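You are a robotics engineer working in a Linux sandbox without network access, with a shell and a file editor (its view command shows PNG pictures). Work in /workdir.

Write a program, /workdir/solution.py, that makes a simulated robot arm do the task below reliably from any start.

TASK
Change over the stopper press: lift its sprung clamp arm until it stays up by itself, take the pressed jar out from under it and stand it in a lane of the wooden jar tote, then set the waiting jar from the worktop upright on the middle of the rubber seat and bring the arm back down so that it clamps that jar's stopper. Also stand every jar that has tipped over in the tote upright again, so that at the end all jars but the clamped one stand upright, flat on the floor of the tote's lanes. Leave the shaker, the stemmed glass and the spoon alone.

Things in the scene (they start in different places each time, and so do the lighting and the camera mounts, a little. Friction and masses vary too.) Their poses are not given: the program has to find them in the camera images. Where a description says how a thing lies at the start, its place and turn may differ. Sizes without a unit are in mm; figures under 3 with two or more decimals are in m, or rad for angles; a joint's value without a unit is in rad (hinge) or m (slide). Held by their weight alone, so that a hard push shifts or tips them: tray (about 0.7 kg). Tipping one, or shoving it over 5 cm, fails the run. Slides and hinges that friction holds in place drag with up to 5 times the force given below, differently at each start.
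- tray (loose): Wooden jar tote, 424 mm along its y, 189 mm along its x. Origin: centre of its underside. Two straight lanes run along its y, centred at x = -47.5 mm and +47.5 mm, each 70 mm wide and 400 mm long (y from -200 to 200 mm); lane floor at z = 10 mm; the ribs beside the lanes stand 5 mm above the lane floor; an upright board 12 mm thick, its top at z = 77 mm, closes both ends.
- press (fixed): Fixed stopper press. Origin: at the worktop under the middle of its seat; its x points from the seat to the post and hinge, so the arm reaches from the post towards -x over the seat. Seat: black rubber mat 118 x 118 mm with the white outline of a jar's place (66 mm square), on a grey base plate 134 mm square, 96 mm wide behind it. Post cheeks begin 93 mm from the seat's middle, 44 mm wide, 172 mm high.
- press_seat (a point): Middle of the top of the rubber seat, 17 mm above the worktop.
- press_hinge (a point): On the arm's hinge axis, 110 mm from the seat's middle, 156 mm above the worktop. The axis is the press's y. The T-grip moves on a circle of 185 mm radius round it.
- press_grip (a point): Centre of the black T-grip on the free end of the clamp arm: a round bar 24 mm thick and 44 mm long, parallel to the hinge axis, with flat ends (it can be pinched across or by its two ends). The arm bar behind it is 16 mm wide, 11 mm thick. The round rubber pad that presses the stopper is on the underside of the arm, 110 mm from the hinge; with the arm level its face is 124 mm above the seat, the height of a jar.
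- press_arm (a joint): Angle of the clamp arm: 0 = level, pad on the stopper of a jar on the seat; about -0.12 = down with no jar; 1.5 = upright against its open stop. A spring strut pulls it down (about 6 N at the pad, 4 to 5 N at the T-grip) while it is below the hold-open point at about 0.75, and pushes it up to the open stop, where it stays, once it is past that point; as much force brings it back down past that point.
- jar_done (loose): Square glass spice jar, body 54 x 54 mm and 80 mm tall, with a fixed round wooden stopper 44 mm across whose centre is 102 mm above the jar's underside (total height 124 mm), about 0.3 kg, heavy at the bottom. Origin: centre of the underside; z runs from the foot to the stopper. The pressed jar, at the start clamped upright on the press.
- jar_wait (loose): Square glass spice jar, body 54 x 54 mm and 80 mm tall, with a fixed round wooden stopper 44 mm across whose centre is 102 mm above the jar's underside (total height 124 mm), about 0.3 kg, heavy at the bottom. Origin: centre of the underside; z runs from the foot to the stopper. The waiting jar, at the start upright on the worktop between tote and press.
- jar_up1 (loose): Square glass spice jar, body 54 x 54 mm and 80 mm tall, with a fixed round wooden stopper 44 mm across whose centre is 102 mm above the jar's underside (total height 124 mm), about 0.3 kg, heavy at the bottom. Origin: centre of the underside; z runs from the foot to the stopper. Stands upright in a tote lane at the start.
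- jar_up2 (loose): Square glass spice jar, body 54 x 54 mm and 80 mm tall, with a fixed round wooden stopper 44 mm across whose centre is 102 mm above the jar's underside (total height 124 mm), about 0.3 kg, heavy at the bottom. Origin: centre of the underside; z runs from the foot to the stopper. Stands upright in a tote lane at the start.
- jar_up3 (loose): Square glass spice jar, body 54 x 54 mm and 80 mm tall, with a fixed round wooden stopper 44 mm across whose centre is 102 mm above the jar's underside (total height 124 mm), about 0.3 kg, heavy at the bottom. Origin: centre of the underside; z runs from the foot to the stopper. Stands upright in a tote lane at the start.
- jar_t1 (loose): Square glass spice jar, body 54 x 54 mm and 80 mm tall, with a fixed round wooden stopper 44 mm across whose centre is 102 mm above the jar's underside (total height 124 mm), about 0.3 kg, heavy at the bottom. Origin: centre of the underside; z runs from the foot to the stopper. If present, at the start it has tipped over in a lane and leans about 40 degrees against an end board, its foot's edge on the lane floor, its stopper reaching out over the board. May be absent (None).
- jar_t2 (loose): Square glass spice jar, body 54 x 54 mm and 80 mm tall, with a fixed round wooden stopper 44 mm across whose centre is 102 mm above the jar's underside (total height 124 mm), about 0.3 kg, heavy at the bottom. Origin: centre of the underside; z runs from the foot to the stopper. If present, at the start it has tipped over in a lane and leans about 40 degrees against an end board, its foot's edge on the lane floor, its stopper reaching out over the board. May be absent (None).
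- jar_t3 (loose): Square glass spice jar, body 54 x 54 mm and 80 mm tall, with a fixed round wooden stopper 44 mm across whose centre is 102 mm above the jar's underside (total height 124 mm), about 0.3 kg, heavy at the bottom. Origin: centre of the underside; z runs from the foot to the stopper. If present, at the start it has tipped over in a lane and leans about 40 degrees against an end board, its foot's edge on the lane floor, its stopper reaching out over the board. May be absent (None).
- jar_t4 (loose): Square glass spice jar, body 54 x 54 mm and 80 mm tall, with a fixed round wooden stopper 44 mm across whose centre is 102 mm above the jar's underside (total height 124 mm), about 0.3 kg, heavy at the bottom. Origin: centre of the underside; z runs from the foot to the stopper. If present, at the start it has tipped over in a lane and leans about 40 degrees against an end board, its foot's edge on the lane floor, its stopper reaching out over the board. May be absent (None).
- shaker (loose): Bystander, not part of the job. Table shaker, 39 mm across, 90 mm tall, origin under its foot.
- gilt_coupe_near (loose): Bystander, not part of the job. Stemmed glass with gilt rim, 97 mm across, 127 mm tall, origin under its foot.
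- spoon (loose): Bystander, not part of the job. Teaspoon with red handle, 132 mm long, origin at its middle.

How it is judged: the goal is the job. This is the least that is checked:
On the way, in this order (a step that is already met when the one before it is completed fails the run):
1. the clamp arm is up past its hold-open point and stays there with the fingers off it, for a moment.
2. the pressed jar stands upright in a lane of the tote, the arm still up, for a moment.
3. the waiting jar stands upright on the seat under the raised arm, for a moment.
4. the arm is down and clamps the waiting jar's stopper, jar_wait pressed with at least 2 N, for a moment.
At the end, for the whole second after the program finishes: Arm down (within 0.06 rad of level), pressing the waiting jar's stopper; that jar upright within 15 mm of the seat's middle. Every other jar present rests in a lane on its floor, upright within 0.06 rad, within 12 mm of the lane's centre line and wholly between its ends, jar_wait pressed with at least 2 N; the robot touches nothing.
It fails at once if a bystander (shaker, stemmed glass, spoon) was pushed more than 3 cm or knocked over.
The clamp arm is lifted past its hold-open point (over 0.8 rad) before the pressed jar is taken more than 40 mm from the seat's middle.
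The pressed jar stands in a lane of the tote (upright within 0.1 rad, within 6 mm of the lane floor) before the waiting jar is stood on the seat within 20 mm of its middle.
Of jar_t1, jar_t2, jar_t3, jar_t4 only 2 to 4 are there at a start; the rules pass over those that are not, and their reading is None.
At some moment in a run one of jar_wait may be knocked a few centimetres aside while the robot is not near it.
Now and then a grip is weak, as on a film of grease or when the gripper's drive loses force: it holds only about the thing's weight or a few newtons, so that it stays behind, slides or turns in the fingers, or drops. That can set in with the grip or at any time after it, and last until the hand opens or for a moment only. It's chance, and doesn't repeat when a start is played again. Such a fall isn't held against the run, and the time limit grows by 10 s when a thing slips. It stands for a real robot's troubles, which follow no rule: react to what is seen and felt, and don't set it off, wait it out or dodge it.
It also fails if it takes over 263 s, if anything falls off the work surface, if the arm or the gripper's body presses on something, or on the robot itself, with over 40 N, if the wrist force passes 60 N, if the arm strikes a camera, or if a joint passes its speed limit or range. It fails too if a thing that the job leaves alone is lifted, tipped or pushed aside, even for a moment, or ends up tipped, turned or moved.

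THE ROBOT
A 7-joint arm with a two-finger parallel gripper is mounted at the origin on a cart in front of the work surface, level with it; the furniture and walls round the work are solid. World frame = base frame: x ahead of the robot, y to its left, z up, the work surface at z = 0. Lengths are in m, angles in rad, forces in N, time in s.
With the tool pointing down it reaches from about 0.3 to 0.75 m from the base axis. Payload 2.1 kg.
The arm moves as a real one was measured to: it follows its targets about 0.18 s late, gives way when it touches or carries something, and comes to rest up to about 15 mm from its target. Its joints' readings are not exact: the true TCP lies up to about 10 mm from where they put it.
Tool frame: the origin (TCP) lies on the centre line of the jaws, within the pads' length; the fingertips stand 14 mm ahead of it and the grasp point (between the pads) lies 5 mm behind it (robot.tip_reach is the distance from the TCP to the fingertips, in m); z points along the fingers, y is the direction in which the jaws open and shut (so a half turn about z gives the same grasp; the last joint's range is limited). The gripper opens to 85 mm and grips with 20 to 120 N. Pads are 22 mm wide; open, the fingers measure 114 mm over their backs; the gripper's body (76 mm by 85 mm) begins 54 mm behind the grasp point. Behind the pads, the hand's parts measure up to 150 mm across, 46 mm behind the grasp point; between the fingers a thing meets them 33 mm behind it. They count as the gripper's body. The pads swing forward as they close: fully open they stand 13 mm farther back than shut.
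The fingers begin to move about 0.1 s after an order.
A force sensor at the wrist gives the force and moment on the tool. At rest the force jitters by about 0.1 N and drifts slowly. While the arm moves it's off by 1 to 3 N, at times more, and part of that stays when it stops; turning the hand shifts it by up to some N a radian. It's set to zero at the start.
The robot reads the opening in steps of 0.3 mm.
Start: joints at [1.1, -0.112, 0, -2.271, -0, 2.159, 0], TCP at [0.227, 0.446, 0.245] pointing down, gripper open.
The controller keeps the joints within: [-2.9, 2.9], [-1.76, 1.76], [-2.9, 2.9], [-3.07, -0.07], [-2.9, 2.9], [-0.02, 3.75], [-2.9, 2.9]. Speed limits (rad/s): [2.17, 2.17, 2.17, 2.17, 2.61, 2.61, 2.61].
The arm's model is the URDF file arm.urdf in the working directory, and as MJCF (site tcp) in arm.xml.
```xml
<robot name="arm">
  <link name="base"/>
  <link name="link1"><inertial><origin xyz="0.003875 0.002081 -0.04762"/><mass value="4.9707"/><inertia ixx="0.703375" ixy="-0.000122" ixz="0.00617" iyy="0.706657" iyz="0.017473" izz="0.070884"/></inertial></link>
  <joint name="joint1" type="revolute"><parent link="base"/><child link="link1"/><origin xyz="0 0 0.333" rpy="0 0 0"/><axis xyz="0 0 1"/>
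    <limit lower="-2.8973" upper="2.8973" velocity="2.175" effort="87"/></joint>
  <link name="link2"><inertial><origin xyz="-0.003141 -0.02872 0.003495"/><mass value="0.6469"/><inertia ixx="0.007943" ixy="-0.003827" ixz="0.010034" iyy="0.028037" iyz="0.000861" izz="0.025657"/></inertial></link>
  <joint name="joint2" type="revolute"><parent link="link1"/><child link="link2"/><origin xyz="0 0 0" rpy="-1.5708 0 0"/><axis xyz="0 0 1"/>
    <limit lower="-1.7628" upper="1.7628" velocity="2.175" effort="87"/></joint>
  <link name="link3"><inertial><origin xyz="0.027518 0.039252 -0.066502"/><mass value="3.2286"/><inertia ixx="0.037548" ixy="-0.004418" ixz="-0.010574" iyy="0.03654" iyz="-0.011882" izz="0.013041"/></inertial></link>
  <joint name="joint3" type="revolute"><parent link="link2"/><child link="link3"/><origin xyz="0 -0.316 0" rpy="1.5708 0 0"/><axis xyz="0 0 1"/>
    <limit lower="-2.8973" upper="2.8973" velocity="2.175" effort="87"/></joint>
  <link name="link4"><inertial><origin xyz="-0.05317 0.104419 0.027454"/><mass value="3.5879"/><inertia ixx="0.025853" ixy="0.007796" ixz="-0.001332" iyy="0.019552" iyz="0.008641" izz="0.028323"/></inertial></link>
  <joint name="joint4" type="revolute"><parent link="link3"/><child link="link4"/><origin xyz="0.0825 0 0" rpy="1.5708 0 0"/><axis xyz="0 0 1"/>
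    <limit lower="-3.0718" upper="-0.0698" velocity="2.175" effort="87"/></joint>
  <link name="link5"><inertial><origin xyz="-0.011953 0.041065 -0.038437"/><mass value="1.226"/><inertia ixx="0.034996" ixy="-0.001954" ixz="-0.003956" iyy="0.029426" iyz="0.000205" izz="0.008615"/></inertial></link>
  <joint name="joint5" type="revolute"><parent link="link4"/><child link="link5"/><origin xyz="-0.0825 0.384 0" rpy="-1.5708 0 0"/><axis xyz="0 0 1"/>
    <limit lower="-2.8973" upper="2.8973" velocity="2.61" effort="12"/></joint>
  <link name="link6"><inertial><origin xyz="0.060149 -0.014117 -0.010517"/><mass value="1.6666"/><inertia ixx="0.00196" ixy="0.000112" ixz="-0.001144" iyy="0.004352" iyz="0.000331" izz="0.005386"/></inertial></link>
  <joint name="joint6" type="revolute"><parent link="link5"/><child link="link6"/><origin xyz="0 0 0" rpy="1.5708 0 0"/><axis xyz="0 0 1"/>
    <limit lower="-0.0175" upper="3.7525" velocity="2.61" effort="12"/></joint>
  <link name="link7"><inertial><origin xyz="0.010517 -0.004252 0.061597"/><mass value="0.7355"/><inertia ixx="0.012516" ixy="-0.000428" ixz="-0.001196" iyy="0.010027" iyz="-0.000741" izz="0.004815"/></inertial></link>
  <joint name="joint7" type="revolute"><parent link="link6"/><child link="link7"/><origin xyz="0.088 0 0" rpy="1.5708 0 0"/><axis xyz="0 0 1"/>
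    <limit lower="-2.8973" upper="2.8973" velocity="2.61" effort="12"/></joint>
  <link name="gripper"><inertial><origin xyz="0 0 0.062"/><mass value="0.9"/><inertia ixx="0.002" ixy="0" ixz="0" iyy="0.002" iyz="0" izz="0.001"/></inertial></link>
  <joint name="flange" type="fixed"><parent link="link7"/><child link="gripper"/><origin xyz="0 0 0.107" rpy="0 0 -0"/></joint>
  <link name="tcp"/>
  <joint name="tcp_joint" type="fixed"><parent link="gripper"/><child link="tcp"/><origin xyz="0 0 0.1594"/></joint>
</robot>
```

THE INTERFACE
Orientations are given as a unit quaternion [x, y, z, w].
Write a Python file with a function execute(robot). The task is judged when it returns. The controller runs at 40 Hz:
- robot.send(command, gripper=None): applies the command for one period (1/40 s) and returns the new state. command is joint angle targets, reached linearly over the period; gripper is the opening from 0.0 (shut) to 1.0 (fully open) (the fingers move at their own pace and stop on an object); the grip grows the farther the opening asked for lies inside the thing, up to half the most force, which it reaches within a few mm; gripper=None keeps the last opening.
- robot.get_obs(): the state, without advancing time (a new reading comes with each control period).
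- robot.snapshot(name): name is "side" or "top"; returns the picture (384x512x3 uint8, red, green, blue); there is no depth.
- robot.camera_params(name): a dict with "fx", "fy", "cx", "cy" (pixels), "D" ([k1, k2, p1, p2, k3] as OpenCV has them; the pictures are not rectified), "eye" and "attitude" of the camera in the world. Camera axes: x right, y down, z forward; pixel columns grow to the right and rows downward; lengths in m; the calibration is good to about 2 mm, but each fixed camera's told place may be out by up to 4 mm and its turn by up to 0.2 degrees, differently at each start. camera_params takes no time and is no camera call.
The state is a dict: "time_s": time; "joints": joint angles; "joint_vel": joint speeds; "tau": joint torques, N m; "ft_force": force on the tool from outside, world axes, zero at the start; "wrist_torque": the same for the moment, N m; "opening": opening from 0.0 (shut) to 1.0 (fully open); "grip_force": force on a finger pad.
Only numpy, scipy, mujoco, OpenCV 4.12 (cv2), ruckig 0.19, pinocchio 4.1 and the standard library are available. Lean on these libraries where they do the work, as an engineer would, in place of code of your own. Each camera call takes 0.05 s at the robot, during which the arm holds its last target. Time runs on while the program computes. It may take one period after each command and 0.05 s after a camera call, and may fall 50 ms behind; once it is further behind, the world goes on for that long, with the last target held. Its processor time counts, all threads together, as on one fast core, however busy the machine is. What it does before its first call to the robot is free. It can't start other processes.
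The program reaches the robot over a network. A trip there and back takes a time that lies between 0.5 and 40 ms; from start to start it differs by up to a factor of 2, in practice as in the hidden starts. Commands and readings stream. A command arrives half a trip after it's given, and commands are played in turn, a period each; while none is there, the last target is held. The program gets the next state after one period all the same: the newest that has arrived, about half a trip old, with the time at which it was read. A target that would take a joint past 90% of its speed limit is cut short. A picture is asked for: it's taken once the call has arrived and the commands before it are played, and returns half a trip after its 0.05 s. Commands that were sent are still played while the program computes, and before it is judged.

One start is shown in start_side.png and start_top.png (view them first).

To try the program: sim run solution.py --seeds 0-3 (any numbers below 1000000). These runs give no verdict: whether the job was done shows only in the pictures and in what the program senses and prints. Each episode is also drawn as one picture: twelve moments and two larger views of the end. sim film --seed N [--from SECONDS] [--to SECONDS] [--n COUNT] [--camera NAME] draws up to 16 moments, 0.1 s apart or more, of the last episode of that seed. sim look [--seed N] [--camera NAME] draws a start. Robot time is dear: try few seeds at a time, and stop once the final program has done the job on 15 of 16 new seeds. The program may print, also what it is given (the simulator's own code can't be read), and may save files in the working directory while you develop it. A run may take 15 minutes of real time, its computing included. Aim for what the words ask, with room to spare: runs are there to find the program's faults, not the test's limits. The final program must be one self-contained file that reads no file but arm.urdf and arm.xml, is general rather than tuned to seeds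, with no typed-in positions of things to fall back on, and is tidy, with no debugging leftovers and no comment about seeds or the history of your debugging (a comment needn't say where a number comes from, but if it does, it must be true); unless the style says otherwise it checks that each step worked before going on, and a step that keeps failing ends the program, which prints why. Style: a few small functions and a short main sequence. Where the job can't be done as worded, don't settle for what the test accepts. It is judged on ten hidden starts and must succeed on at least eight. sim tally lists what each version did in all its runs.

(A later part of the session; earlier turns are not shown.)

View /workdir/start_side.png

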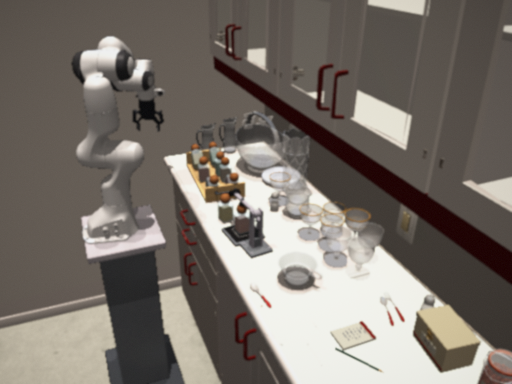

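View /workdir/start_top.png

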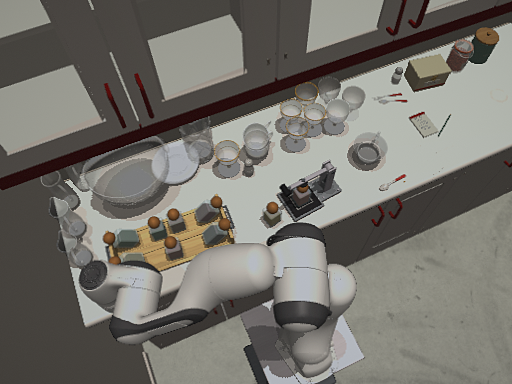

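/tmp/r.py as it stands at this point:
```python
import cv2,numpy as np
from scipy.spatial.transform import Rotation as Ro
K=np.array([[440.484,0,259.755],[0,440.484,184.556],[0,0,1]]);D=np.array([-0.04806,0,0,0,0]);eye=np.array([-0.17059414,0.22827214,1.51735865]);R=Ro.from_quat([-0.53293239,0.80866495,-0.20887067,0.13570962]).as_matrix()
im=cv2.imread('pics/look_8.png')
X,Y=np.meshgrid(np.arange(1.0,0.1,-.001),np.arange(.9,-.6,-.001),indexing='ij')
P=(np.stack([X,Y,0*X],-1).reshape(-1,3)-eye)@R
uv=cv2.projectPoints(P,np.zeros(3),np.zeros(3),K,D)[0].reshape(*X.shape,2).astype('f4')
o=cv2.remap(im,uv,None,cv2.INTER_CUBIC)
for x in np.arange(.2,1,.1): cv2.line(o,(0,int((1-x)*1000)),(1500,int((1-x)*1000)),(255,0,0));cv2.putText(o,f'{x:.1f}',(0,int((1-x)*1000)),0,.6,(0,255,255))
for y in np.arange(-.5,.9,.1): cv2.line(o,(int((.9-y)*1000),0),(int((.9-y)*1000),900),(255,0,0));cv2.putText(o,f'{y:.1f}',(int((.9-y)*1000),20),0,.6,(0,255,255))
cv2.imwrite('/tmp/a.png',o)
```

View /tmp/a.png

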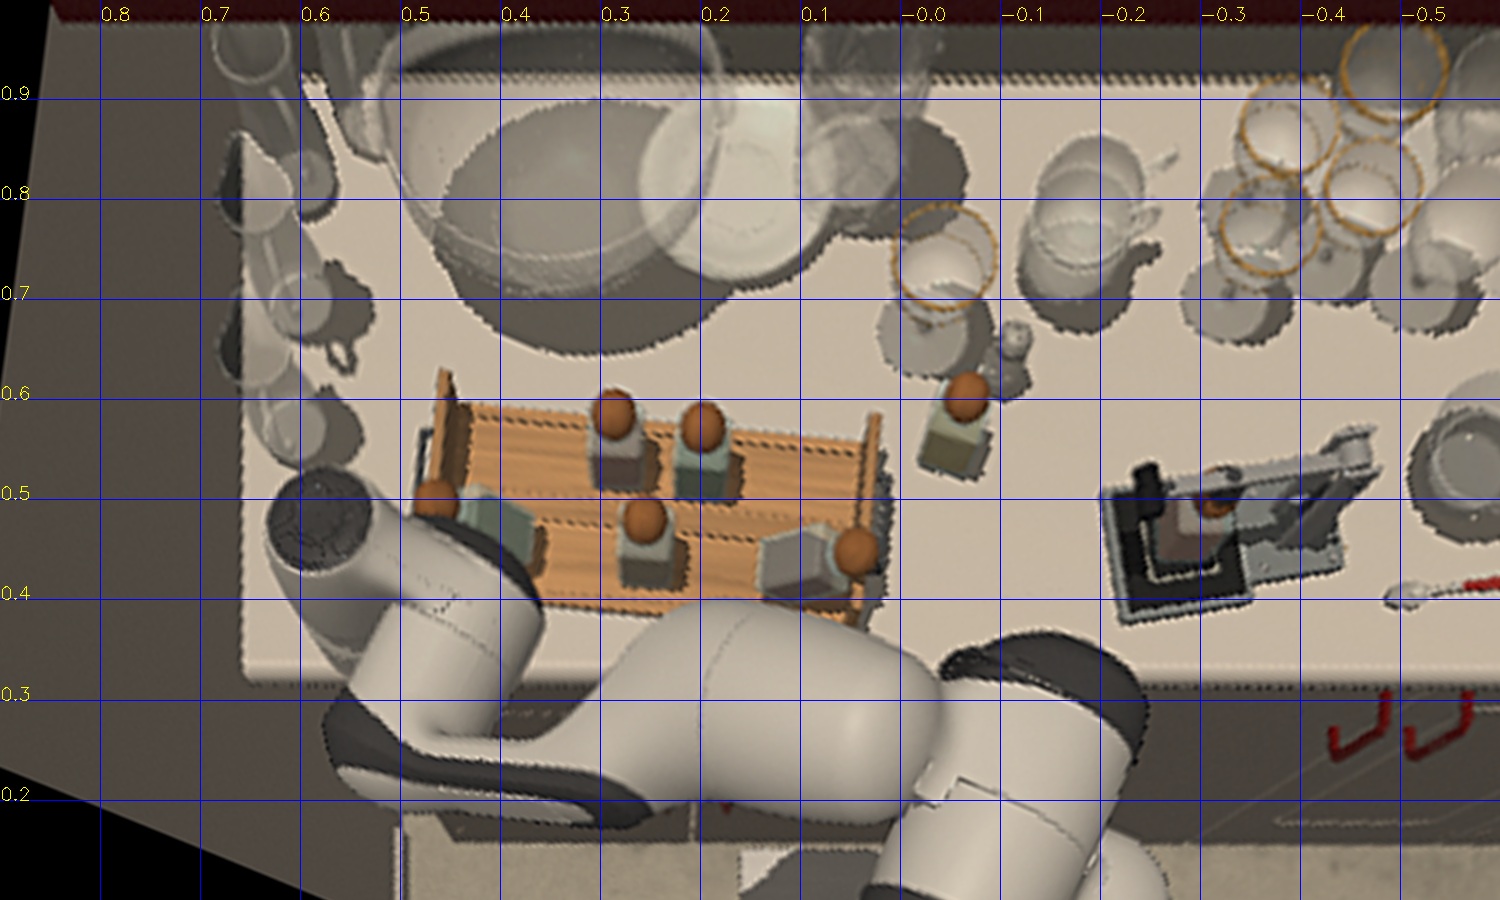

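```bash
cd /workdir; python -c "
import cv2,numpy as np
a=cv2.imread('pics/look_8.png');b=cv2.imread('pics/look_1.png')
cv2.imwrite('/tmp/a.png',np.vstack([cv2.resize(a[0:200],None,fx=3,fy=3,interpolation=cv2.INTER_CUBIC),cv2.resize(b[0:250],None,fx=3,fy=3,interpolation=cv2.INTER_CUBIC)]))"
```

View /tmp/a.png

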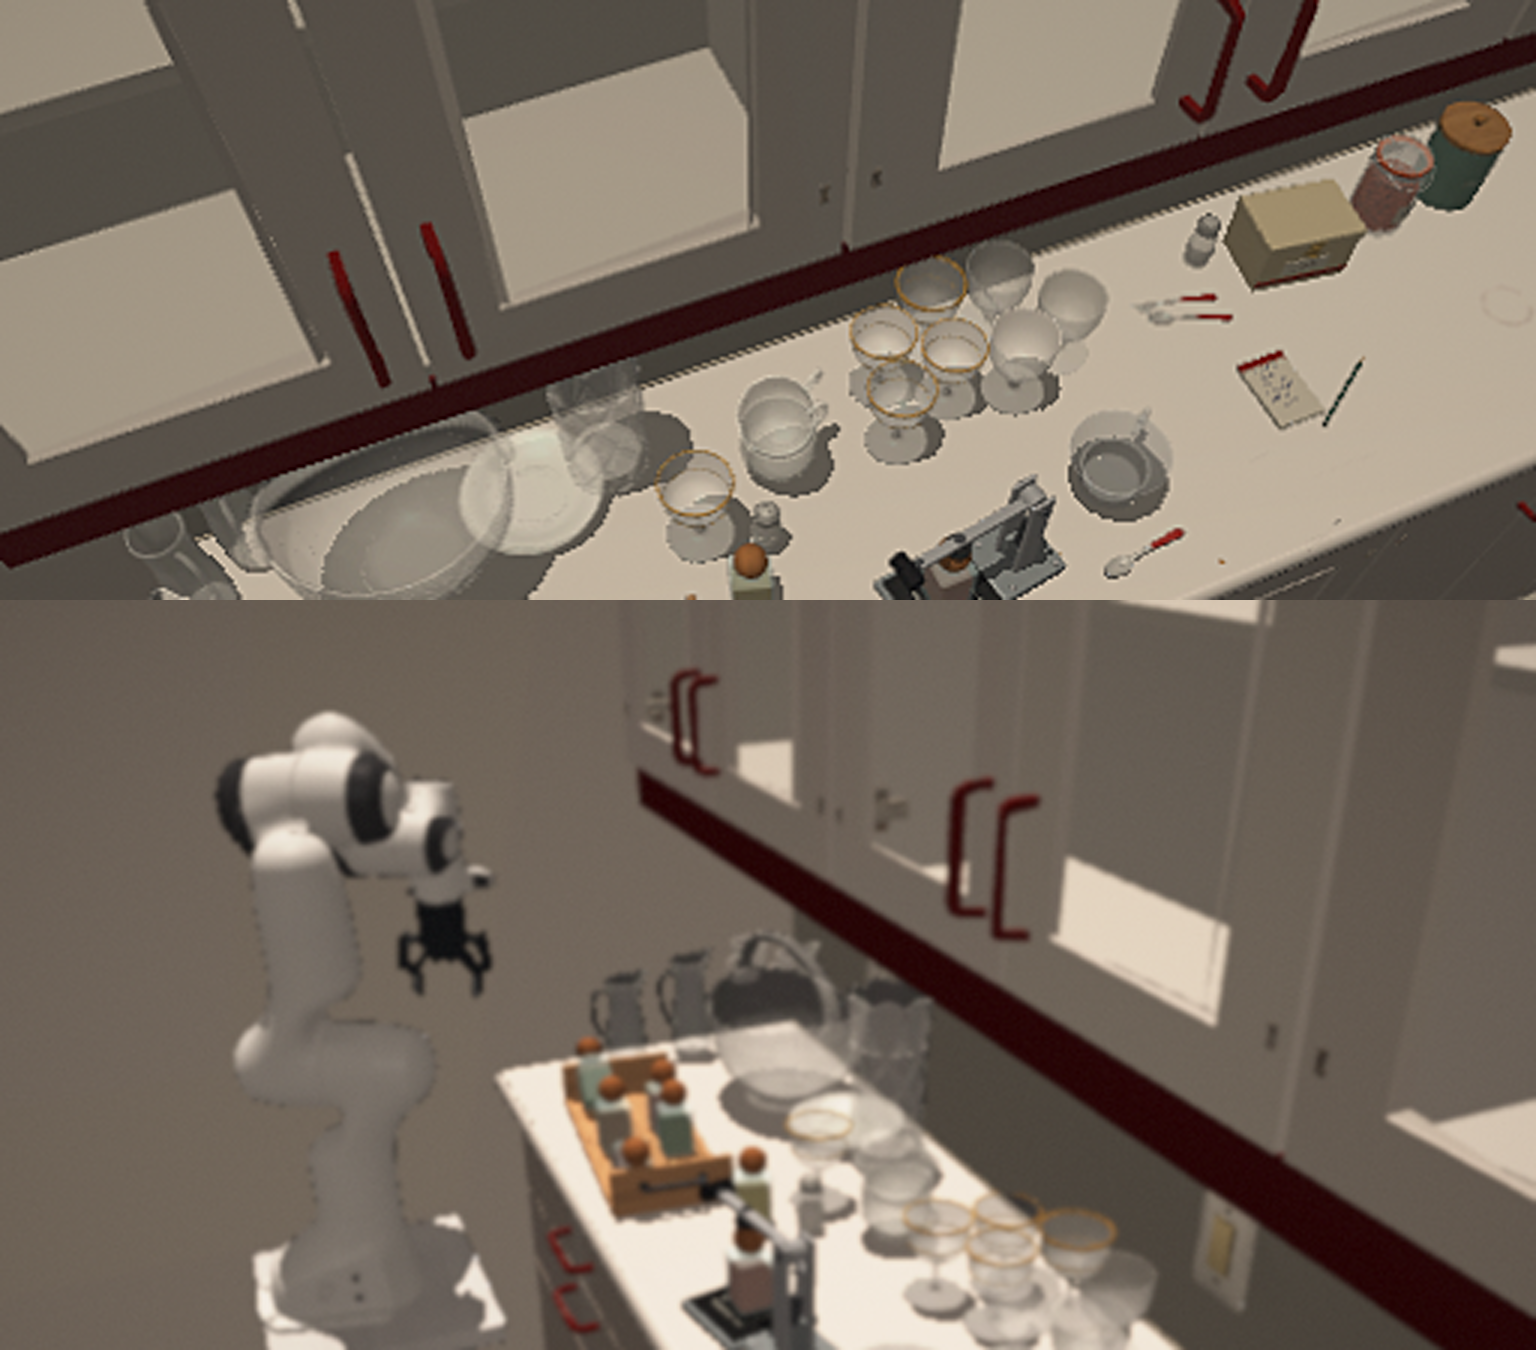

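```bash
cd /workdir; cat > /tmp/r.py <<'E'
import cv2,numpy as np
from scipy.spatial.transform import Rotation as Ro
T=(440.484,259.755,184.556,-0.048,[-0.17059414,0.22827214,1.51735865],[-0.53293239,0.80866495,-0.20887067,0.13570962])
S=(464.127,250.34,190.39,-0.0613,[-0.10843843, -1.69767086,  1.02254965],[ 0.83967156, -0.16958311,  0.09096766, -0.50785641])
def ray(c,u):
    K=np.array([[c[0],0,c[1]],[0,c[0],c[2]],[0,0,1]]);n=cv2.undistortPoints(np.array([[u]],float)/3,K,np.array([c[3],0,0,0.]))[0,0]
    return np.array(c[4]),Ro.from_quat(c[5]).apply([*n,1])
def tri(a,b):
    e,d=ray(T,a);f,g=ray(S,b);s=np.linalg.lstsq(np.c_[d,-g],f-e,rcond=None)[0];print(e+s[0]*d,f+s[1]*g)
tri((1200,135),(1280,555));tri((1200,118),(955,310));tri((385,385),(680,160));tri((335,255),(678,78));tri((1185,100),(985,312));tri((845,245),(830,285));tri((155,535),(622,378))
E
python /tmp/r.py
```

```text
[ 0.76836768 -0.75355394  0.33607526] [ 0.8202564  -0.76874402  0.3899451 ]
[ 0.57223163 -0.54037561  0.60775825] [ 0.5713374  -0.54017392  0.60685753]
[0.57125416 0.27083831 0.60674152] [0.57202126 0.27070362 0.60736015]
[0.59547731 0.26823874 0.74366109] [0.57464756 0.27236017 0.72324954]
[ 0.60375244 -0.54464501  0.60247088] [ 0.60314491 -0.54450185  0.60183573]
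[ 0.61236422 -0.18143044  0.53996393] [ 0.60445134 -0.17995739  0.53300771]
[0.72449753 0.56365751 0.30431714] [0.5483204  0.56638408 0.17507158]
```

```bash
cd /workdir; cat > dev/cap1.py <<'E'
import numpy as np, cv2, mujoco, pickle, time
from scipy.spatial.transform import Rotation as Ro
M=mujoco.MjModel.from_xml_path('arm.xml');Dt=mujoco.MjData(M)
def fk(q):
    Dt.qpos[:]=q;mujoco.mj_kinematics(M,Dt);mujoco.mj_comPos(M,Dt)
    J=np.zeros((6,7));mujoco.mj_jacSite(M,Dt,J[:3],J[3:],0)
    return Dt.site_xpos[0].copy(),Dt.site_xmat[0].reshape(3,3).copy(),J
def ik(p,R,q):
    q=q.copy();f=[0,1,3,4,5,6]
    for i in range(50):
        a,B,J=fk(q);e=np.r_[p-a,Ro.from_matrix(R@B.T).as_rotvec()]
        if np.abs(e).max()<1e-6:break
        d=np.linalg.solve(J[:,f],e);q[f]+=d/max(1,np.abs(d).max()/.3)
    return q
def ori(yaw,tx=0,ty=0): return (Ro.from_rotvec([tx,ty,0])*Ro.from_euler('z',yaw)*Ro.from_euler('x',np.pi)).as_matrix()
def execute(robot):
    log=[];shots=[];cams={c:robot.camera_params(c) for c in('side','top')}
    st={'q':robot.get_obs()['joints'].copy()}
    def go(q,g=None,hold=40):
        q0=st['q'];n=int(40*max(1,np.abs(q-q0).max()*1.875/1.4))
        for i in range(1,n+hold+1):
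            s=min(i/n,1);s=s**3*(10-15*s+6*s*s);c=q0+s*(q-q0);log.append((c,robot.send(c,g)))
        st['q']=q
    def shot(): shots.append((robot.get_obs(),robot.snapshot('side'),robot.snapshot('top')))
    go(np.array([1.5,-.45,0,-2.45,0,2.0,0.]),1.,20);shot();shot()
    go(np.array([1.0,-.3,0,-2.35,0,2.05,1.5]),1.,0)
    h=-np.pi/2
    for p,R,g in [((.45,.42,.22),ori(h,.35),1),((.45,.42,.22),ori(h,-.35),1),((.45,.42,.22),ori(h),1),((.45,.2,.22),ori(h,-.35),1),((.45,.0,.21),ori(h,-.4),1),((.45,.0,.21),ori(h,.4),1),((.45,.0,.21),ori(h,.4),0),((.45,.0,.21),ori(h),1),
       ((.45,-.2,.26),ori(h,-.4),1),((.45,-.2,.26),ori(h,.4),1),((.45,-.2,.26),ori(h),1),((.45,-.2,.26),ori(0),1),((.5,-.05,.22),ori(0,0,-.6),1),((.5,.3,.22),ori(0,0,-.6),1),((.45,.0,.21),ori(h,.4),1),((.45,.42,.22),ori(h,-.35),1)]:
        go(ik(np.array(p),R,st['q']),g,30);shot()
        o=robot.get_obs();print(np.round(st['q'],2),np.round((fk(o['joints'])[0]-p)*1000,1),np.round(o['ft_force'],1))
    pickle.dump((cams,shots,log),open(f'data/cal_{int(cams["top"]["fx"]*1000)}.pkl','wb'))
E
python - <<'E'
import sys;sys.path.insert(0,'dev')
from cap1 import *
q=np.array([1.0,-.3,0,-2.35,0,2.05,1.5]);h=-np.pi/2
print(fk(np.array([1.5,-.45,0,-2.45,0,2.0,0.]))[:2],fk(q)[:2])
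for p,R in [((.45,.42,.22),ori(h,.35)),((.45,.42,.22),ori(h,-.35)),((.45,.42,.22),ori(h)),((.45,-.2,.26),ori(h,-.4)),((.45,-.2,.26),ori(h,.4)),((.45,-.2,.26),ori(0)),((.45,.42,.22),ori(-h)),((.45,-.3,.22),ori(-h))]:
    q=ik(np.array(p),R,q);print(q.round(2))
E
```

```text
(array([0.02888015, 0.40731754, 0.30224259]), array([[ 7.07340142e-02,  9.97495213e-01, -6.59848456e-06],
       [ 9.97495213e-01, -7.07340142e-02,  4.67908142e-07],
       [-1.16902984e-12, -6.61505378e-06, -1.00000000e+00]])) (array([0.2443299 , 0.38052947, 0.28902223]), array([[ 8.77583603e-01, -4.79423633e-01, -5.90569897e-06],
       [-4.79423633e-01, -8.77583603e-01,  3.79198717e-06],
       [-7.00071284e-06, -4.96454104e-07, -1.00000000e+00]]))
[ 0.68  0.13  0.   -2.12  0.42  2.43  1.95]
[ 0.84  0.46  0.   -1.55 -0.23  1.73  2.48]
[ 0.75  0.25  0.   -1.88 -0.    2.13  2.32]
[-0.27 -0.21  0.   -2.4  -0.5   2.23  1.6 ]
[-0.58  0.01  0.   -2.09  0.35  1.85  0.85]
[-0.42 -0.15  0.   -2.27 -0.    2.12 -0.42]
[ 0.75  0.25  0.   -1.88 -0.    2.13 -0.82]
[-0.59  0.04  0.   -2.16 -0.    2.2  -2.16]
```

```bash
cd /workdir; sed -i 's/h=-np.pi\/2/h=np.pi\/2/; s/2.05,1.5\]/2.05,-.5]/' dev/cap1.py; sim run dev/cap1.py --seeds 1; ls data pics
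```

```text
seed 1: ran (42.65 s, 0.06 s of it while the program computed)
  peaks (forces smoothed over 0.04 s; joint_speed as a share of its limit): {'wrist_N': 2.43, 'joint_speed': 0.54}
  printed:
    [ 0.68  0.13  0.   -2.12  0.42  2.43 -1.19] [-1.8 -5.2 -7.8] [ 1.4  0.7 -1.2]
    [ 0.84  0.46  0.   -1.55 -0.23  1.73 -0.66] [-5.2  1.3 -6.5] [1.1 3.3 0.3]
    [ 0.75  0.25  0.   -1.88 -0.    2.13 -0.82] [ 3.3  1.1 -6.1] [1.6 1.9 0.3]
    [ 0.55  0.03  0.   -2.17 -0.32  1.98 -0.86] [ 3.4  5.5 -7.8] [1.4 3.  0.4]
    [ 0.18 -0.16  0.   -2.44 -0.48  2.15 -1.1 ] [ 0.5  1.9 -6. ] [1.6 2.8 0.3]
    [-0.18 -0.16  0.   -2.44  0.48  2.15 -2.04] [-0.4 -1.1 -6.1] [ 1.5  0.8 -1.7]
    [-0.18 -0.16  0.   -2.44  0.48  2.15 -2.04] [-0.4 -1.1 -6.1] [ 1.3  0.7 -1.7]
    [-0.   -0.21  0.   -2.48 -0.    2.27 -1.57] [ 1.3  3.1 -5.4] [ 1.4  1.9 -0.3]
    [-0.27 -0.21  0.   -2.4  -0.5   2.23 -1.54] [ -0.4   2.9 -10.9] [1.2 3.3 0.3]
    [-0.58  0.01  0.   -2.09  0.35  1.85 -2.29] [-5.6 -0.  -6.3] [ 1.2  0.6 -1.2]
    [-0.42 -0.15  0.   -2.27 -0.    2.12 -1.99] [ 1.9  3.1 -4.8] [ 1.8  1.8 -0.2]
    [-0.42 -0.15  0.   -2.27 -0.    2.12 -0.42] [ 2.7  2.3 -4.5] [-4.6 -0.6 -0.1]
    [-0.02 -0.27  0.   -2.79  0.49  3.11 -0.51] [ 3.1  0.8 -7. ] [-6.1  0.2 -1.9]
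    [ 0.57 -0.03  0.   -2.41 -0.93  2.75  1.38] [-6.5 -2.3 -3.7] [-6.7 -0.3 -1.6]
    [-0.18 -0.16  0.   -2.44  0.48  2.15 -2.04] [ 4.9 -0.6 -8. ] [ 1.6  0.6 -1.4]
    [ 0.84  0.46  0.   -1.55 -0.23  1.73 -0.66] [-5.6  1.  -6.1] [1.9 3.3 0.4]
seed 1 drawn, picture: /workdir/pics/film_2_1.png
1 run
data:
cal_440484.pkl

pics:
film_2_1.png
look_1.png
look_10.png
look_11.png
look_12.png
look_13.png
look_2.png
look_3.png
look_4.png
look_5.png
look_6.png
look_8.png
look_9.png
```

```bash
cd /workdir; cat > /tmp/v.py <<'E'
import sys;sys.path.insert(0,'dev')
from cap1 import *
cams,shots,log=pickle.load(open('data/cal_440484.pkl','rb'))
print(cams)
def proj(c,P):
    K=np.array([[c['fx'],0,c['cx']],[0,c['fy'],c['cy']],[0,0,1]])
    return cv2.projectPoints(Ro.from_quat(c['attitude']).inv().apply(P-c['eye']).reshape(-1,3),np.zeros(3),np.zeros(3),K,c['D'])[0][:,0]
T=[]
for o,s,t in shots[2:]:
    p=fk(o['joints'])[0]
    for n,im in(('side',s),('top',t)):
        u=proj(cams[n],p)[0];x,y=u.astype(int)
        c=cv2.resize(im[y-45:y+20,x-32:x+33,::-1],None,fx=4,fy=4,interpolation=cv2.INTER_CUBIC);cv2.circle(c,(int((u[0]-x+32.5)*4),int((u[1]-y+45.5)*4)),2,(0,255,0),-1);T.append(c)
cv2.imwrite('/tmp/a.png',np.vstack([np.hstack(T[i:i+8]) for i in range(0,32,8)]))
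cv2.imwrite('/tmp/b.png',cv2.resize(shots[0][2][110:,40:420,::-1],None,fx=4,fy=4,interpolation=cv2.INTER_NEAREST))
print('noise',(shots[0][2].astype(float)-shots[1][2]).std(),(shots[0][1].astype(float)-shots[1][1]).std())
np.set_printoptions(suppress=True,linewidth=200)
for i in range(230,370,5): print(i,round(log[i][1]['time_s'],2),((log[i][0]-log[i][1]['joints'])*1000).round(1),log[i][1]['ft_force'].round(1))
E
python /tmp/v.py
```

View /tmp/a.png

View /tmp/b.png

```text
{'side': {'fx': 464.1274090255155, 'fy': 464.1274090255155, 'cx': 250.3414220338489, 'cy': 190.3891043369667, 'D': array([-0.06132588,  0.        ,  0.        ,  0.        ,  0.        ]), 'eye': array([-0.09091192, -1.69247135,  1.04551186]), 'attitude': array([ 0.8469232 , -0.16331454,  0.09072561, -0.49781353])}, 'top': {'fx': 440.48429532799, 'fy': 440.48429532799, 'cx': 259.75545550031734, 'cy': 184.55584935689515, 'D': array([-0.04806248,  0.        ,  0.        ,  0.        ,  0.        ]), 'eye': array([-0.16834436,  0.21682658,  1.51446289]), 'attitude': array([-0.51155004,  0.82459035, -0.20234693,  0.13199632])}}
noise 0.9311255591341646 1.132828962754312
230 6.27 [  3.3  10.9  -1.7  31.7 -20.  -29.8  22.1] [1.1 3.3 0.4]
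235 6.39 [  3.3  10.9  -1.7  31.4 -20.  -29.6  22. ] [1.  3.3 0.3]
240 6.69 [  3.3  10.9  -1.7  31.3 -19.9 -29.5  21.9] [1.2 3.4 0.4]
245 6.82 [  0.8   5.4  -1.7  22.6 -13.8 -19.   17.6] [1.2 3.3 0.1]
250 6.94 [ -9.  -16.4  -1.7 -12.1  10.7  22.3   0.5] [1.2 3.5 0.2]
255 7.07 [-25.4 -54.9  -1.5 -73.5  53.9  93.4 -29.7] [ 1.   2.6 -0. ]
260 7.19 [ -39.7  -99.6   -1.5 -141.7   89.9  149.9  -66.3] [1.2 3.8 0.1]
265 7.32 [ -43.4 -125.4   -1.5 -175.2   98.   164.4  -82.4] [1.1 2.7 0.2]
270 7.44 [ -34.8 -121.4   -1.5 -165.3   83.5  141.3  -73.6] [1.3 3.1 0.3]
275 7.57 [ -19.2  -93.3   -1.5 -123.4   55.6   94.5  -52.2] [ 1.4  1.6 -0.1]
280 7.69 [ -5.6 -58.6  -1.5 -74.3  29.9  49.  -32.7] [1.7 1.  0.2]
285 7.82 [ -1.4 -36.8  -1.5 -44.5  19.9  28.1 -26.4] [1.3 1.5 1. ]
290 7.94 [ -1.4 -28.9  -1.5 -32.7  18.   21.6 -26.3] [1.6 1.7 0.3]
295 8.07 [ -1.4 -28.   -1.5 -29.3  17.6  19.  -26.3] [1.5 2.  0.1]
300 8.19 [ -1.4 -28.   -1.5 -28.1  17.6  18.  -26.3] [1.8 2.  0.1]
305 8.32 [ -1.4 -28.   -1.5 -28.   17.6  17.8 -26.3] [1.6 1.9 0.2]
310 8.61 [ -1.4 -28.1  -1.5 -28.   17.5  17.8 -26.3] [1.8 1.9 0.3]
315 8.73 [ -6.6 -33.9  -1.5 -35.7   8.9  13.9 -27.3] [1.7 1.9 0.2]
320 8.86 [-27.2 -57.1  -1.5 -65.1 -25.1  -1.1 -31. ] [1.5 2.1 0.6]
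325 8.98 [ -57.6  -92.7   -1.4 -107.6  -82.8  -27.8  -34. ] [ 0.9  3.3 -0. ]
330 9.11 [ -79.3 -124.3   -1.  -142.9 -120.2  -52.4  -36.8] [0.8 3.1 0.1]
335 9.23 [ -80.6 -137.1   -0.1 -156.6 -126.7  -54.9  -35.6] [2.6 3.  0.9]
340 9.36 [ -61.3 -124.5    1.  -140.3 -106.8  -43.4  -28.3] [1.7 1.  0.3]
345 9.48 [-31.2 -91.7   2.2 -99.  -69.8 -26.5 -19.1] [ 1.7  1.8 -0.4]
350 9.61 [ -6.3 -55.2   2.6 -53.  -35.1 -13.8 -13.3] [1.1 1.6 0.6]
355 9.73 [  0.6 -33.9   2.6 -25.9 -21.1 -11.1 -12.7] [1.6 2.3 0.8]
360 9.86 [  0.5 -27.3   2.3 -17.1 -18.9 -11.1 -12.7] [1.2 2.7 0.5]
365 9.98 [  0.6 -27.1   2.3 -15.9 -18.6 -11.1 -12.7] [1.2 3.1 0.2]
```

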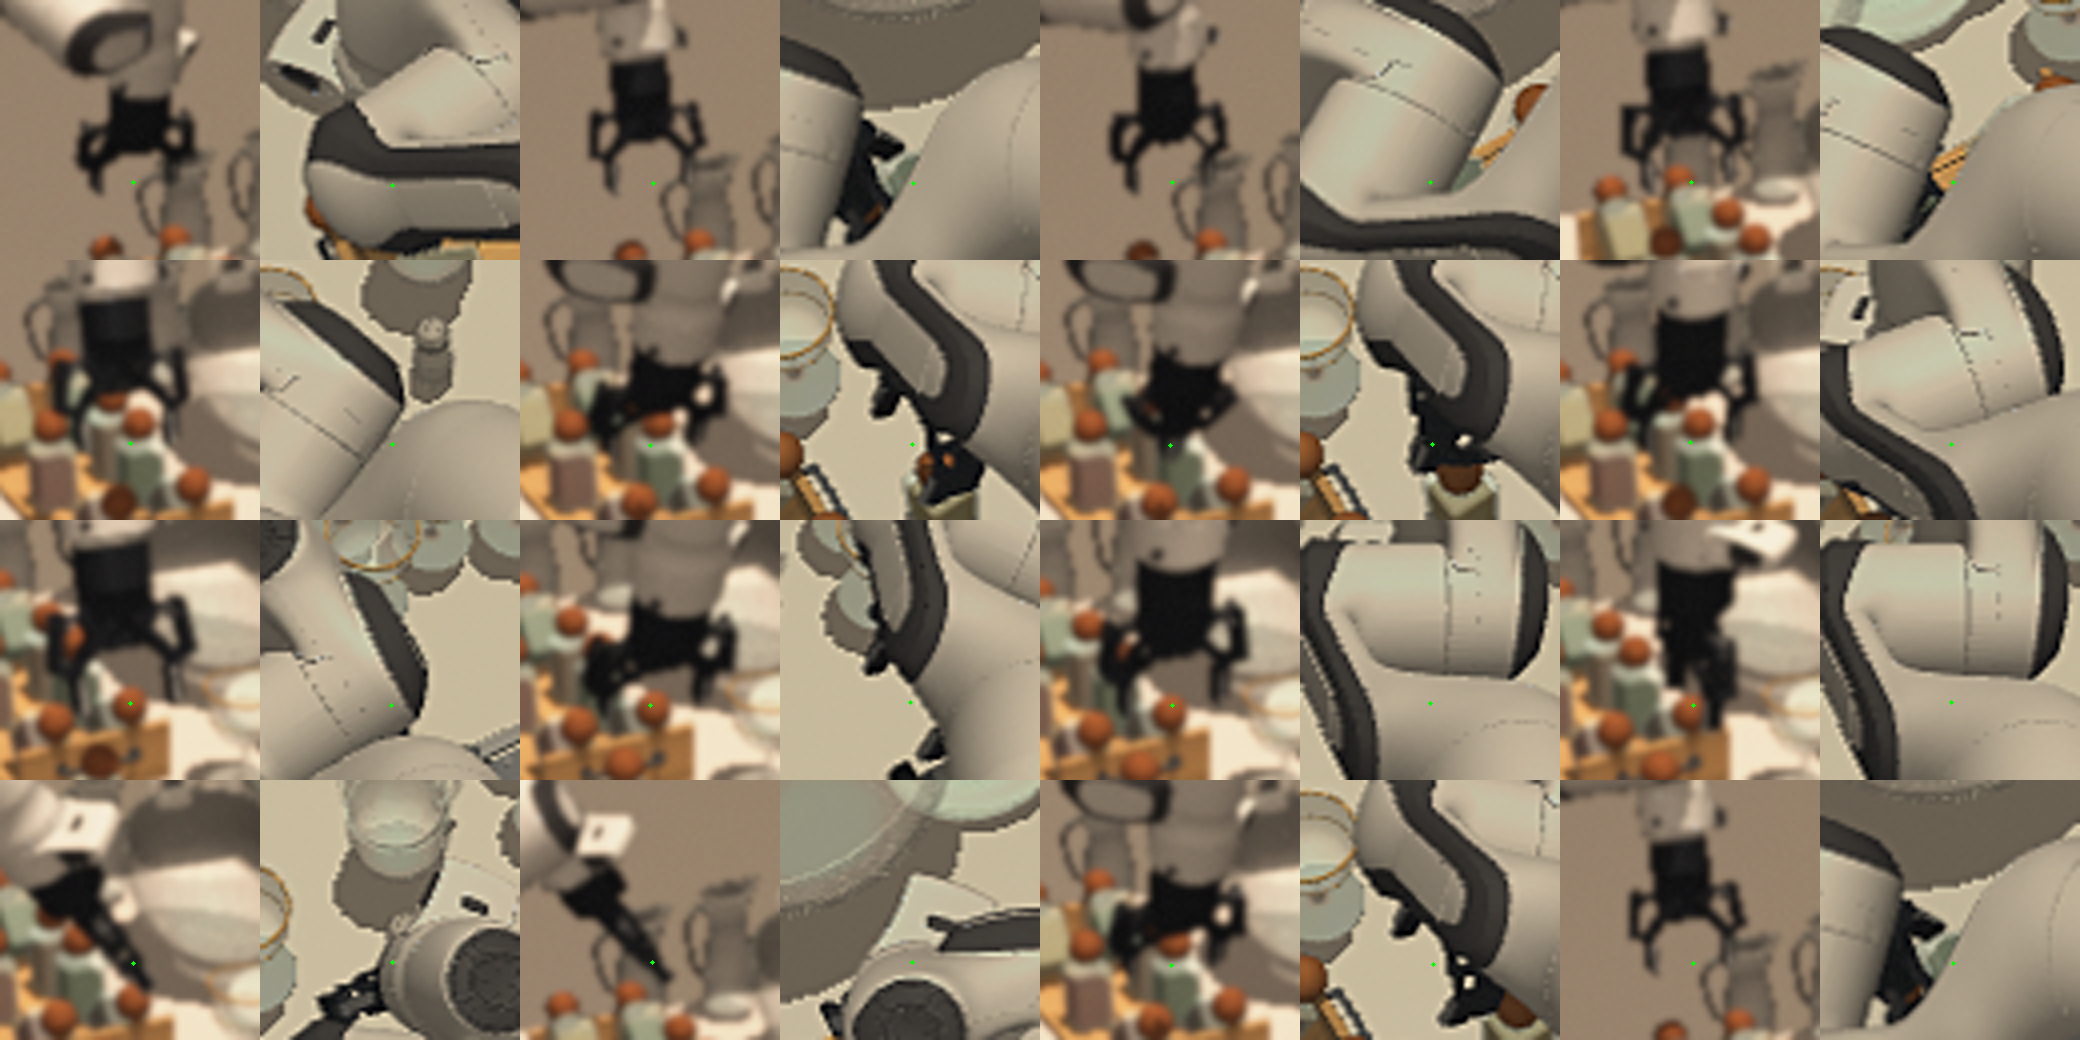

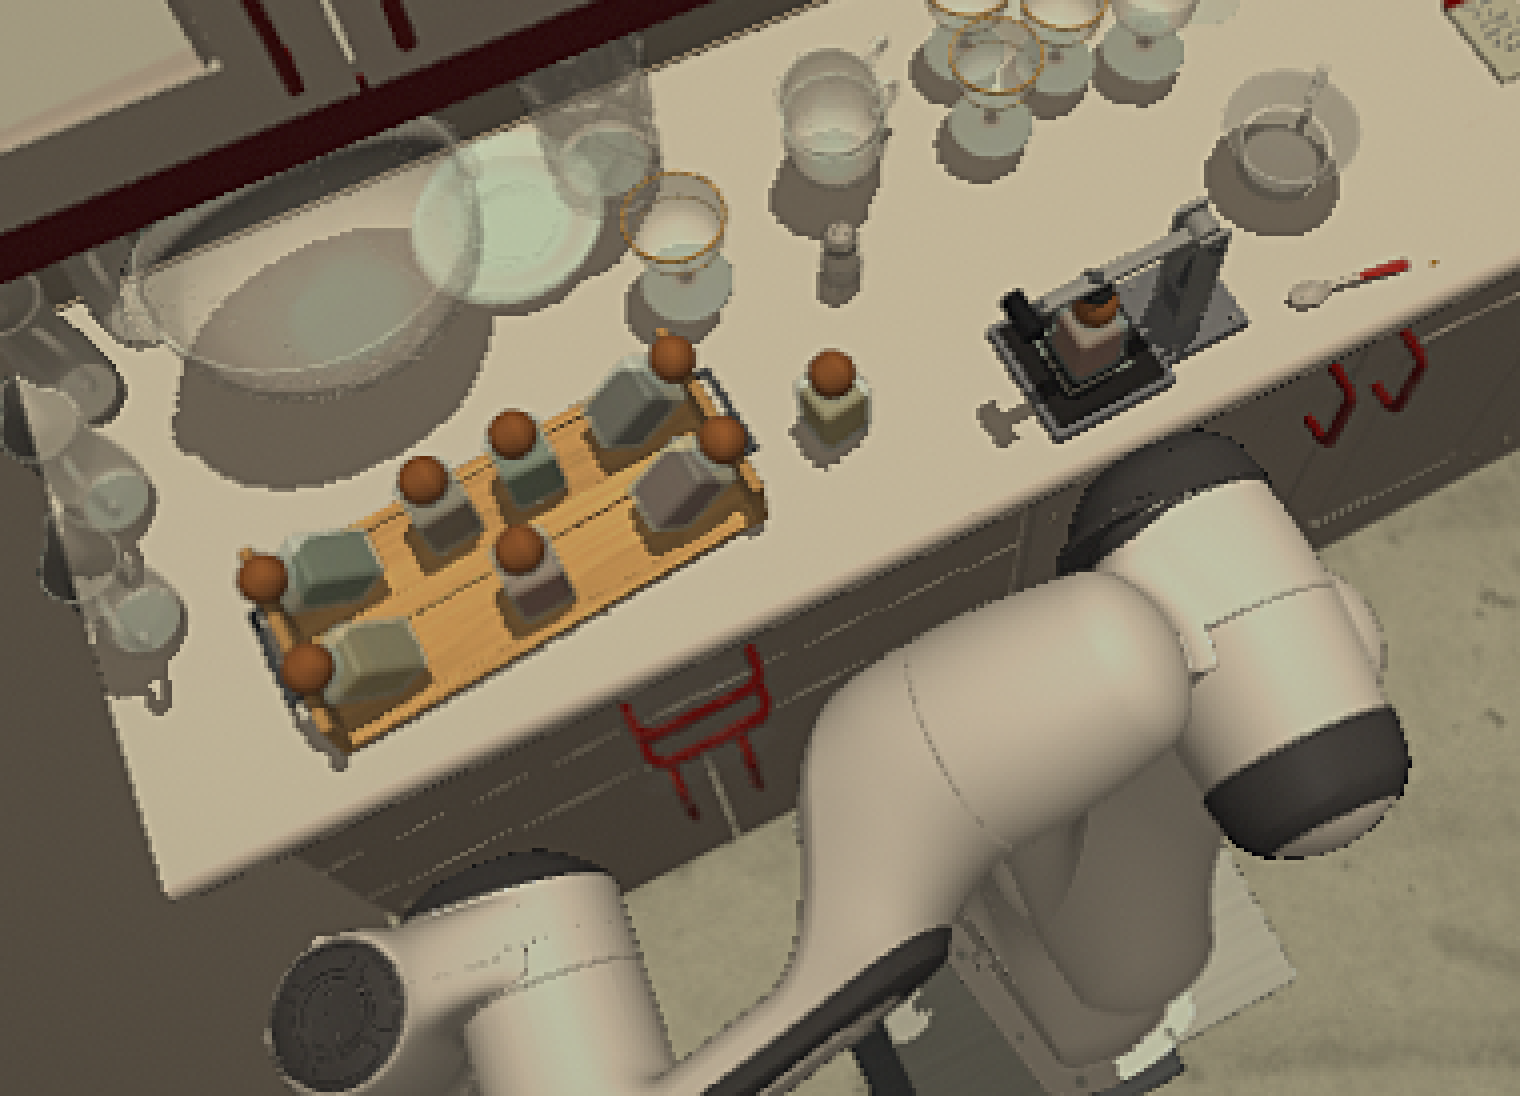

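```bash
cd /workdir; cat > /tmp/id.py <<'E'
import sys;sys.path.insert(0,'dev')
from cap1 import *
from scipy.optimize import least_squares
np.set_printoptions(suppress=True,linewidth=200,precision=3)
cams,shots,log=pickle.load(open('data/cal_440484.pkl','rb'))
C=np.array([l[0] for l in log]);Q=np.array([l[1]['joints'] for l in log]);V=np.array([l[1]['joint_vel'] for l in log]);T=np.array([l[1]['tau'] for l in log]);t=np.array([l[1]['time_s'] for l in log])
G=[];Js=[]
for q in Q:
    Js.append(fk(q)[2]);Dt.qvel[:]=0;mujoco.mj_forward(M,Dt);G.append(Dt.qfrc_bias.copy())
G=np.array(G);Js=np.array(Js)
for i in range(230,370,6):print((T-G)[i],V[i])
# slow, steady samples
for d in (0,1,2,3,4):
    E=C[:len(C)-d]-Q[d:];J=Js[d:];v=V[d:];tau=(T-G)[d:]
    def res(x):
        Kx=np.repeat(x[:2],3);Dx=np.repeat(x[2:4],3)
        f=Kx*np.einsum('nij,nj->ni',J,E)-Dx*np.einsum('nij,nj->ni',J,v)
        return (np.einsum('nij,ni->nj',J,f)+x[4:11]*E-x[11:18]*v-tau+x[18:]).ravel()
    r=least_squares(res,np.ones(25));print(d,r.x,r.fun.reshape(-1,7).std(0))
E
python /tmp/id.py
```

```text
[-0.392 -0.937 -0.703  1.852 -1.007 -0.61   0.517] [-0.    -0.    -0.     0.008  0.    -0.007  0.001]
[-0.383 -0.988 -0.679  1.924 -1.006 -0.599  0.508] [ 0.     0.001 -0.002  0.001 -0.001 -0.001  0.001]
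[-0.389 -0.987 -0.699  1.932 -1.003 -0.605  0.496] [ 0.001 -0.     0.     0.001  0.     0.     0.001]
[-0.583 -1.176 -0.776  1.824 -0.841 -0.432  0.464] [-0.    -0.001 -0.     0.     0.     0.    -0.   ]
[-1.556 -2.459 -1.127  0.969  0.429  0.814  0.162] [-0.015  0.002  0.001 -0.002  0.001  0.04  -0.   ]
[-2.255 -3.956 -1.479 -0.519  0.812  0.708 -0.604] [-0.095 -0.075  0.001 -0.175  0.263  0.449 -0.047]
[-1.787 -4.601 -1.328  0.057  0.712  0.62  -0.538] [-0.178 -0.26   0.    -0.459  0.408  0.673 -0.26 ]
[-0.322 -3.513 -0.303  0.135  0.627  0.552 -0.49 ] [-0.185 -0.347 -0.    -0.53   0.368  0.616 -0.273]
[ 0.571 -2.184  0.4    0.095  0.6    0.483 -0.478] [-0.107 -0.286 -0.    -0.403  0.206  0.366 -0.155]
[ 0.164 -1.793  0.157  0.067  0.646  0.556 -0.481] [-0.011 -0.135  0.002 -0.183  0.046  0.112 -0.021]
[-0.058 -2.366  0.005  0.007  0.69   0.621 -0.497] [ 0.001 -0.024  0.001 -0.049  0.005  0.03   0.   ]
[-0.07  -2.755  0.003  0.094  0.696  0.625 -0.505] [ 0.001  0.002  0.001 -0.015  0.002  0.011 -0.001]
[-0.071 -2.74   0.002  0.05   0.678  0.622 -0.477] [-0.002  0.001  0.    -0.001  0.001  0.002  0.001]
[-0.054 -2.729 -0.005  0.032  0.689  0.627 -0.494] [ 0.001  0.001 -0.    -0.001  0.001 -0.001 -0.001]
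[-0.069 -2.733 -0.014  0.023  0.679  0.615 -0.507] [-0.001 -0.    -0.001 -0.     0.001 -0.    -0.001]
[-1.622 -3.002 -1.244 -0.393 -0.013  0.266 -0.52 ] [-0.008 -0.012  0.    -0.029 -0.    -0.003  0.   ]
[-3.799 -3.516 -3.111 -0.776 -1.37  -0.77  -0.485] [-0.14  -0.116 -0.002 -0.201 -0.199 -0.007 -0.041]
[-3.217 -3.957 -2.666 -0.555 -1.221 -0.821 -0.507] [-0.328 -0.274 -0.006 -0.383 -0.507 -0.227 -0.064]
[-0.874 -3.358 -0.811 -0.357 -1.042 -0.648 -0.481] [-0.411 -0.39  -0.008 -0.5   -0.567 -0.277 -0.103]
[ 1.152 -2.394  0.897  0.109 -0.864 -0.424 -0.492] [-0.321 -0.375 -0.007 -0.475 -0.435 -0.188 -0.084]
[ 1.484 -1.806  1.247  0.568 -0.797 -0.288 -0.5  ] [-0.13  -0.244  0.001 -0.307 -0.197 -0.058 -0.023]
[ 0.247 -1.886  0.287  0.343 -0.96  -0.397 -0.411] [-0.001 -0.08   0.007 -0.101 -0.026 -0.002 -0.   ]
[ 0.324 -2.32   0.411  0.001 -1.01  -0.413 -0.445] [ 0.001  0.002  0.    -0.007 -0.003  0.002  0.001]
[ 0.329 -2.328  0.391 -0.037 -1.015 -0.424 -0.445] [-0.001  0.001 -0.001  0.001 -0.    -0.001  0.   ]
0 [137.906   2.869  21.582   0.833  27.195  31.547  65.78   15.863  16.634  15.819   6.873   4.4     5.864  -9.827   3.914   2.258   2.301   1.028  -0.018  -0.896  -0.016   0.488  -0.082   0.104
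  -0.035] [0.458 0.381 0.503 0.466 0.417 0.324 0.253]
1 [165.502   3.76   23.471   0.96   34.268  35.404  60.984  18.329  21.73   19.784   8.674   5.109   6.43   -8.448   4.47    2.882   2.744   1.25   -0.002  -0.738   0.001   0.412  -0.058   0.1
  -0.032] [0.415 0.323 0.493 0.41  0.342 0.276 0.216]
2 [197.365   4.519  24.659   1.021  44.799  39.756  57.33   20.702  27.261  23.931  10.753   6.068   6.958  -5.819   4.919   3.337   3.018   1.435   0.018  -0.558   0.022   0.325  -0.031   0.094
  -0.028] [0.369 0.264 0.492 0.347 0.25  0.227 0.172]
3 [231.855   4.919  24.591   0.988  60.198  44.507  55.81   22.522  31.545  27.591  12.875   7.236   7.382  -1.757   5.145   3.33    2.991   1.52    0.038  -0.366   0.049   0.233  -0.01    0.089
  -0.025] [0.328 0.218 0.503 0.287 0.176 0.199 0.126]
4 [266.905   4.845  22.841   0.871  80.483  49.298  56.717  23.243  32.826  30.196  14.676   8.265   7.585   3.503   5.049   2.723   2.615   1.45    0.057  -0.176   0.08    0.14    0.      0.083
  -0.024] [0.323 0.214 0.531 0.251 0.187 0.215 0.089]
```

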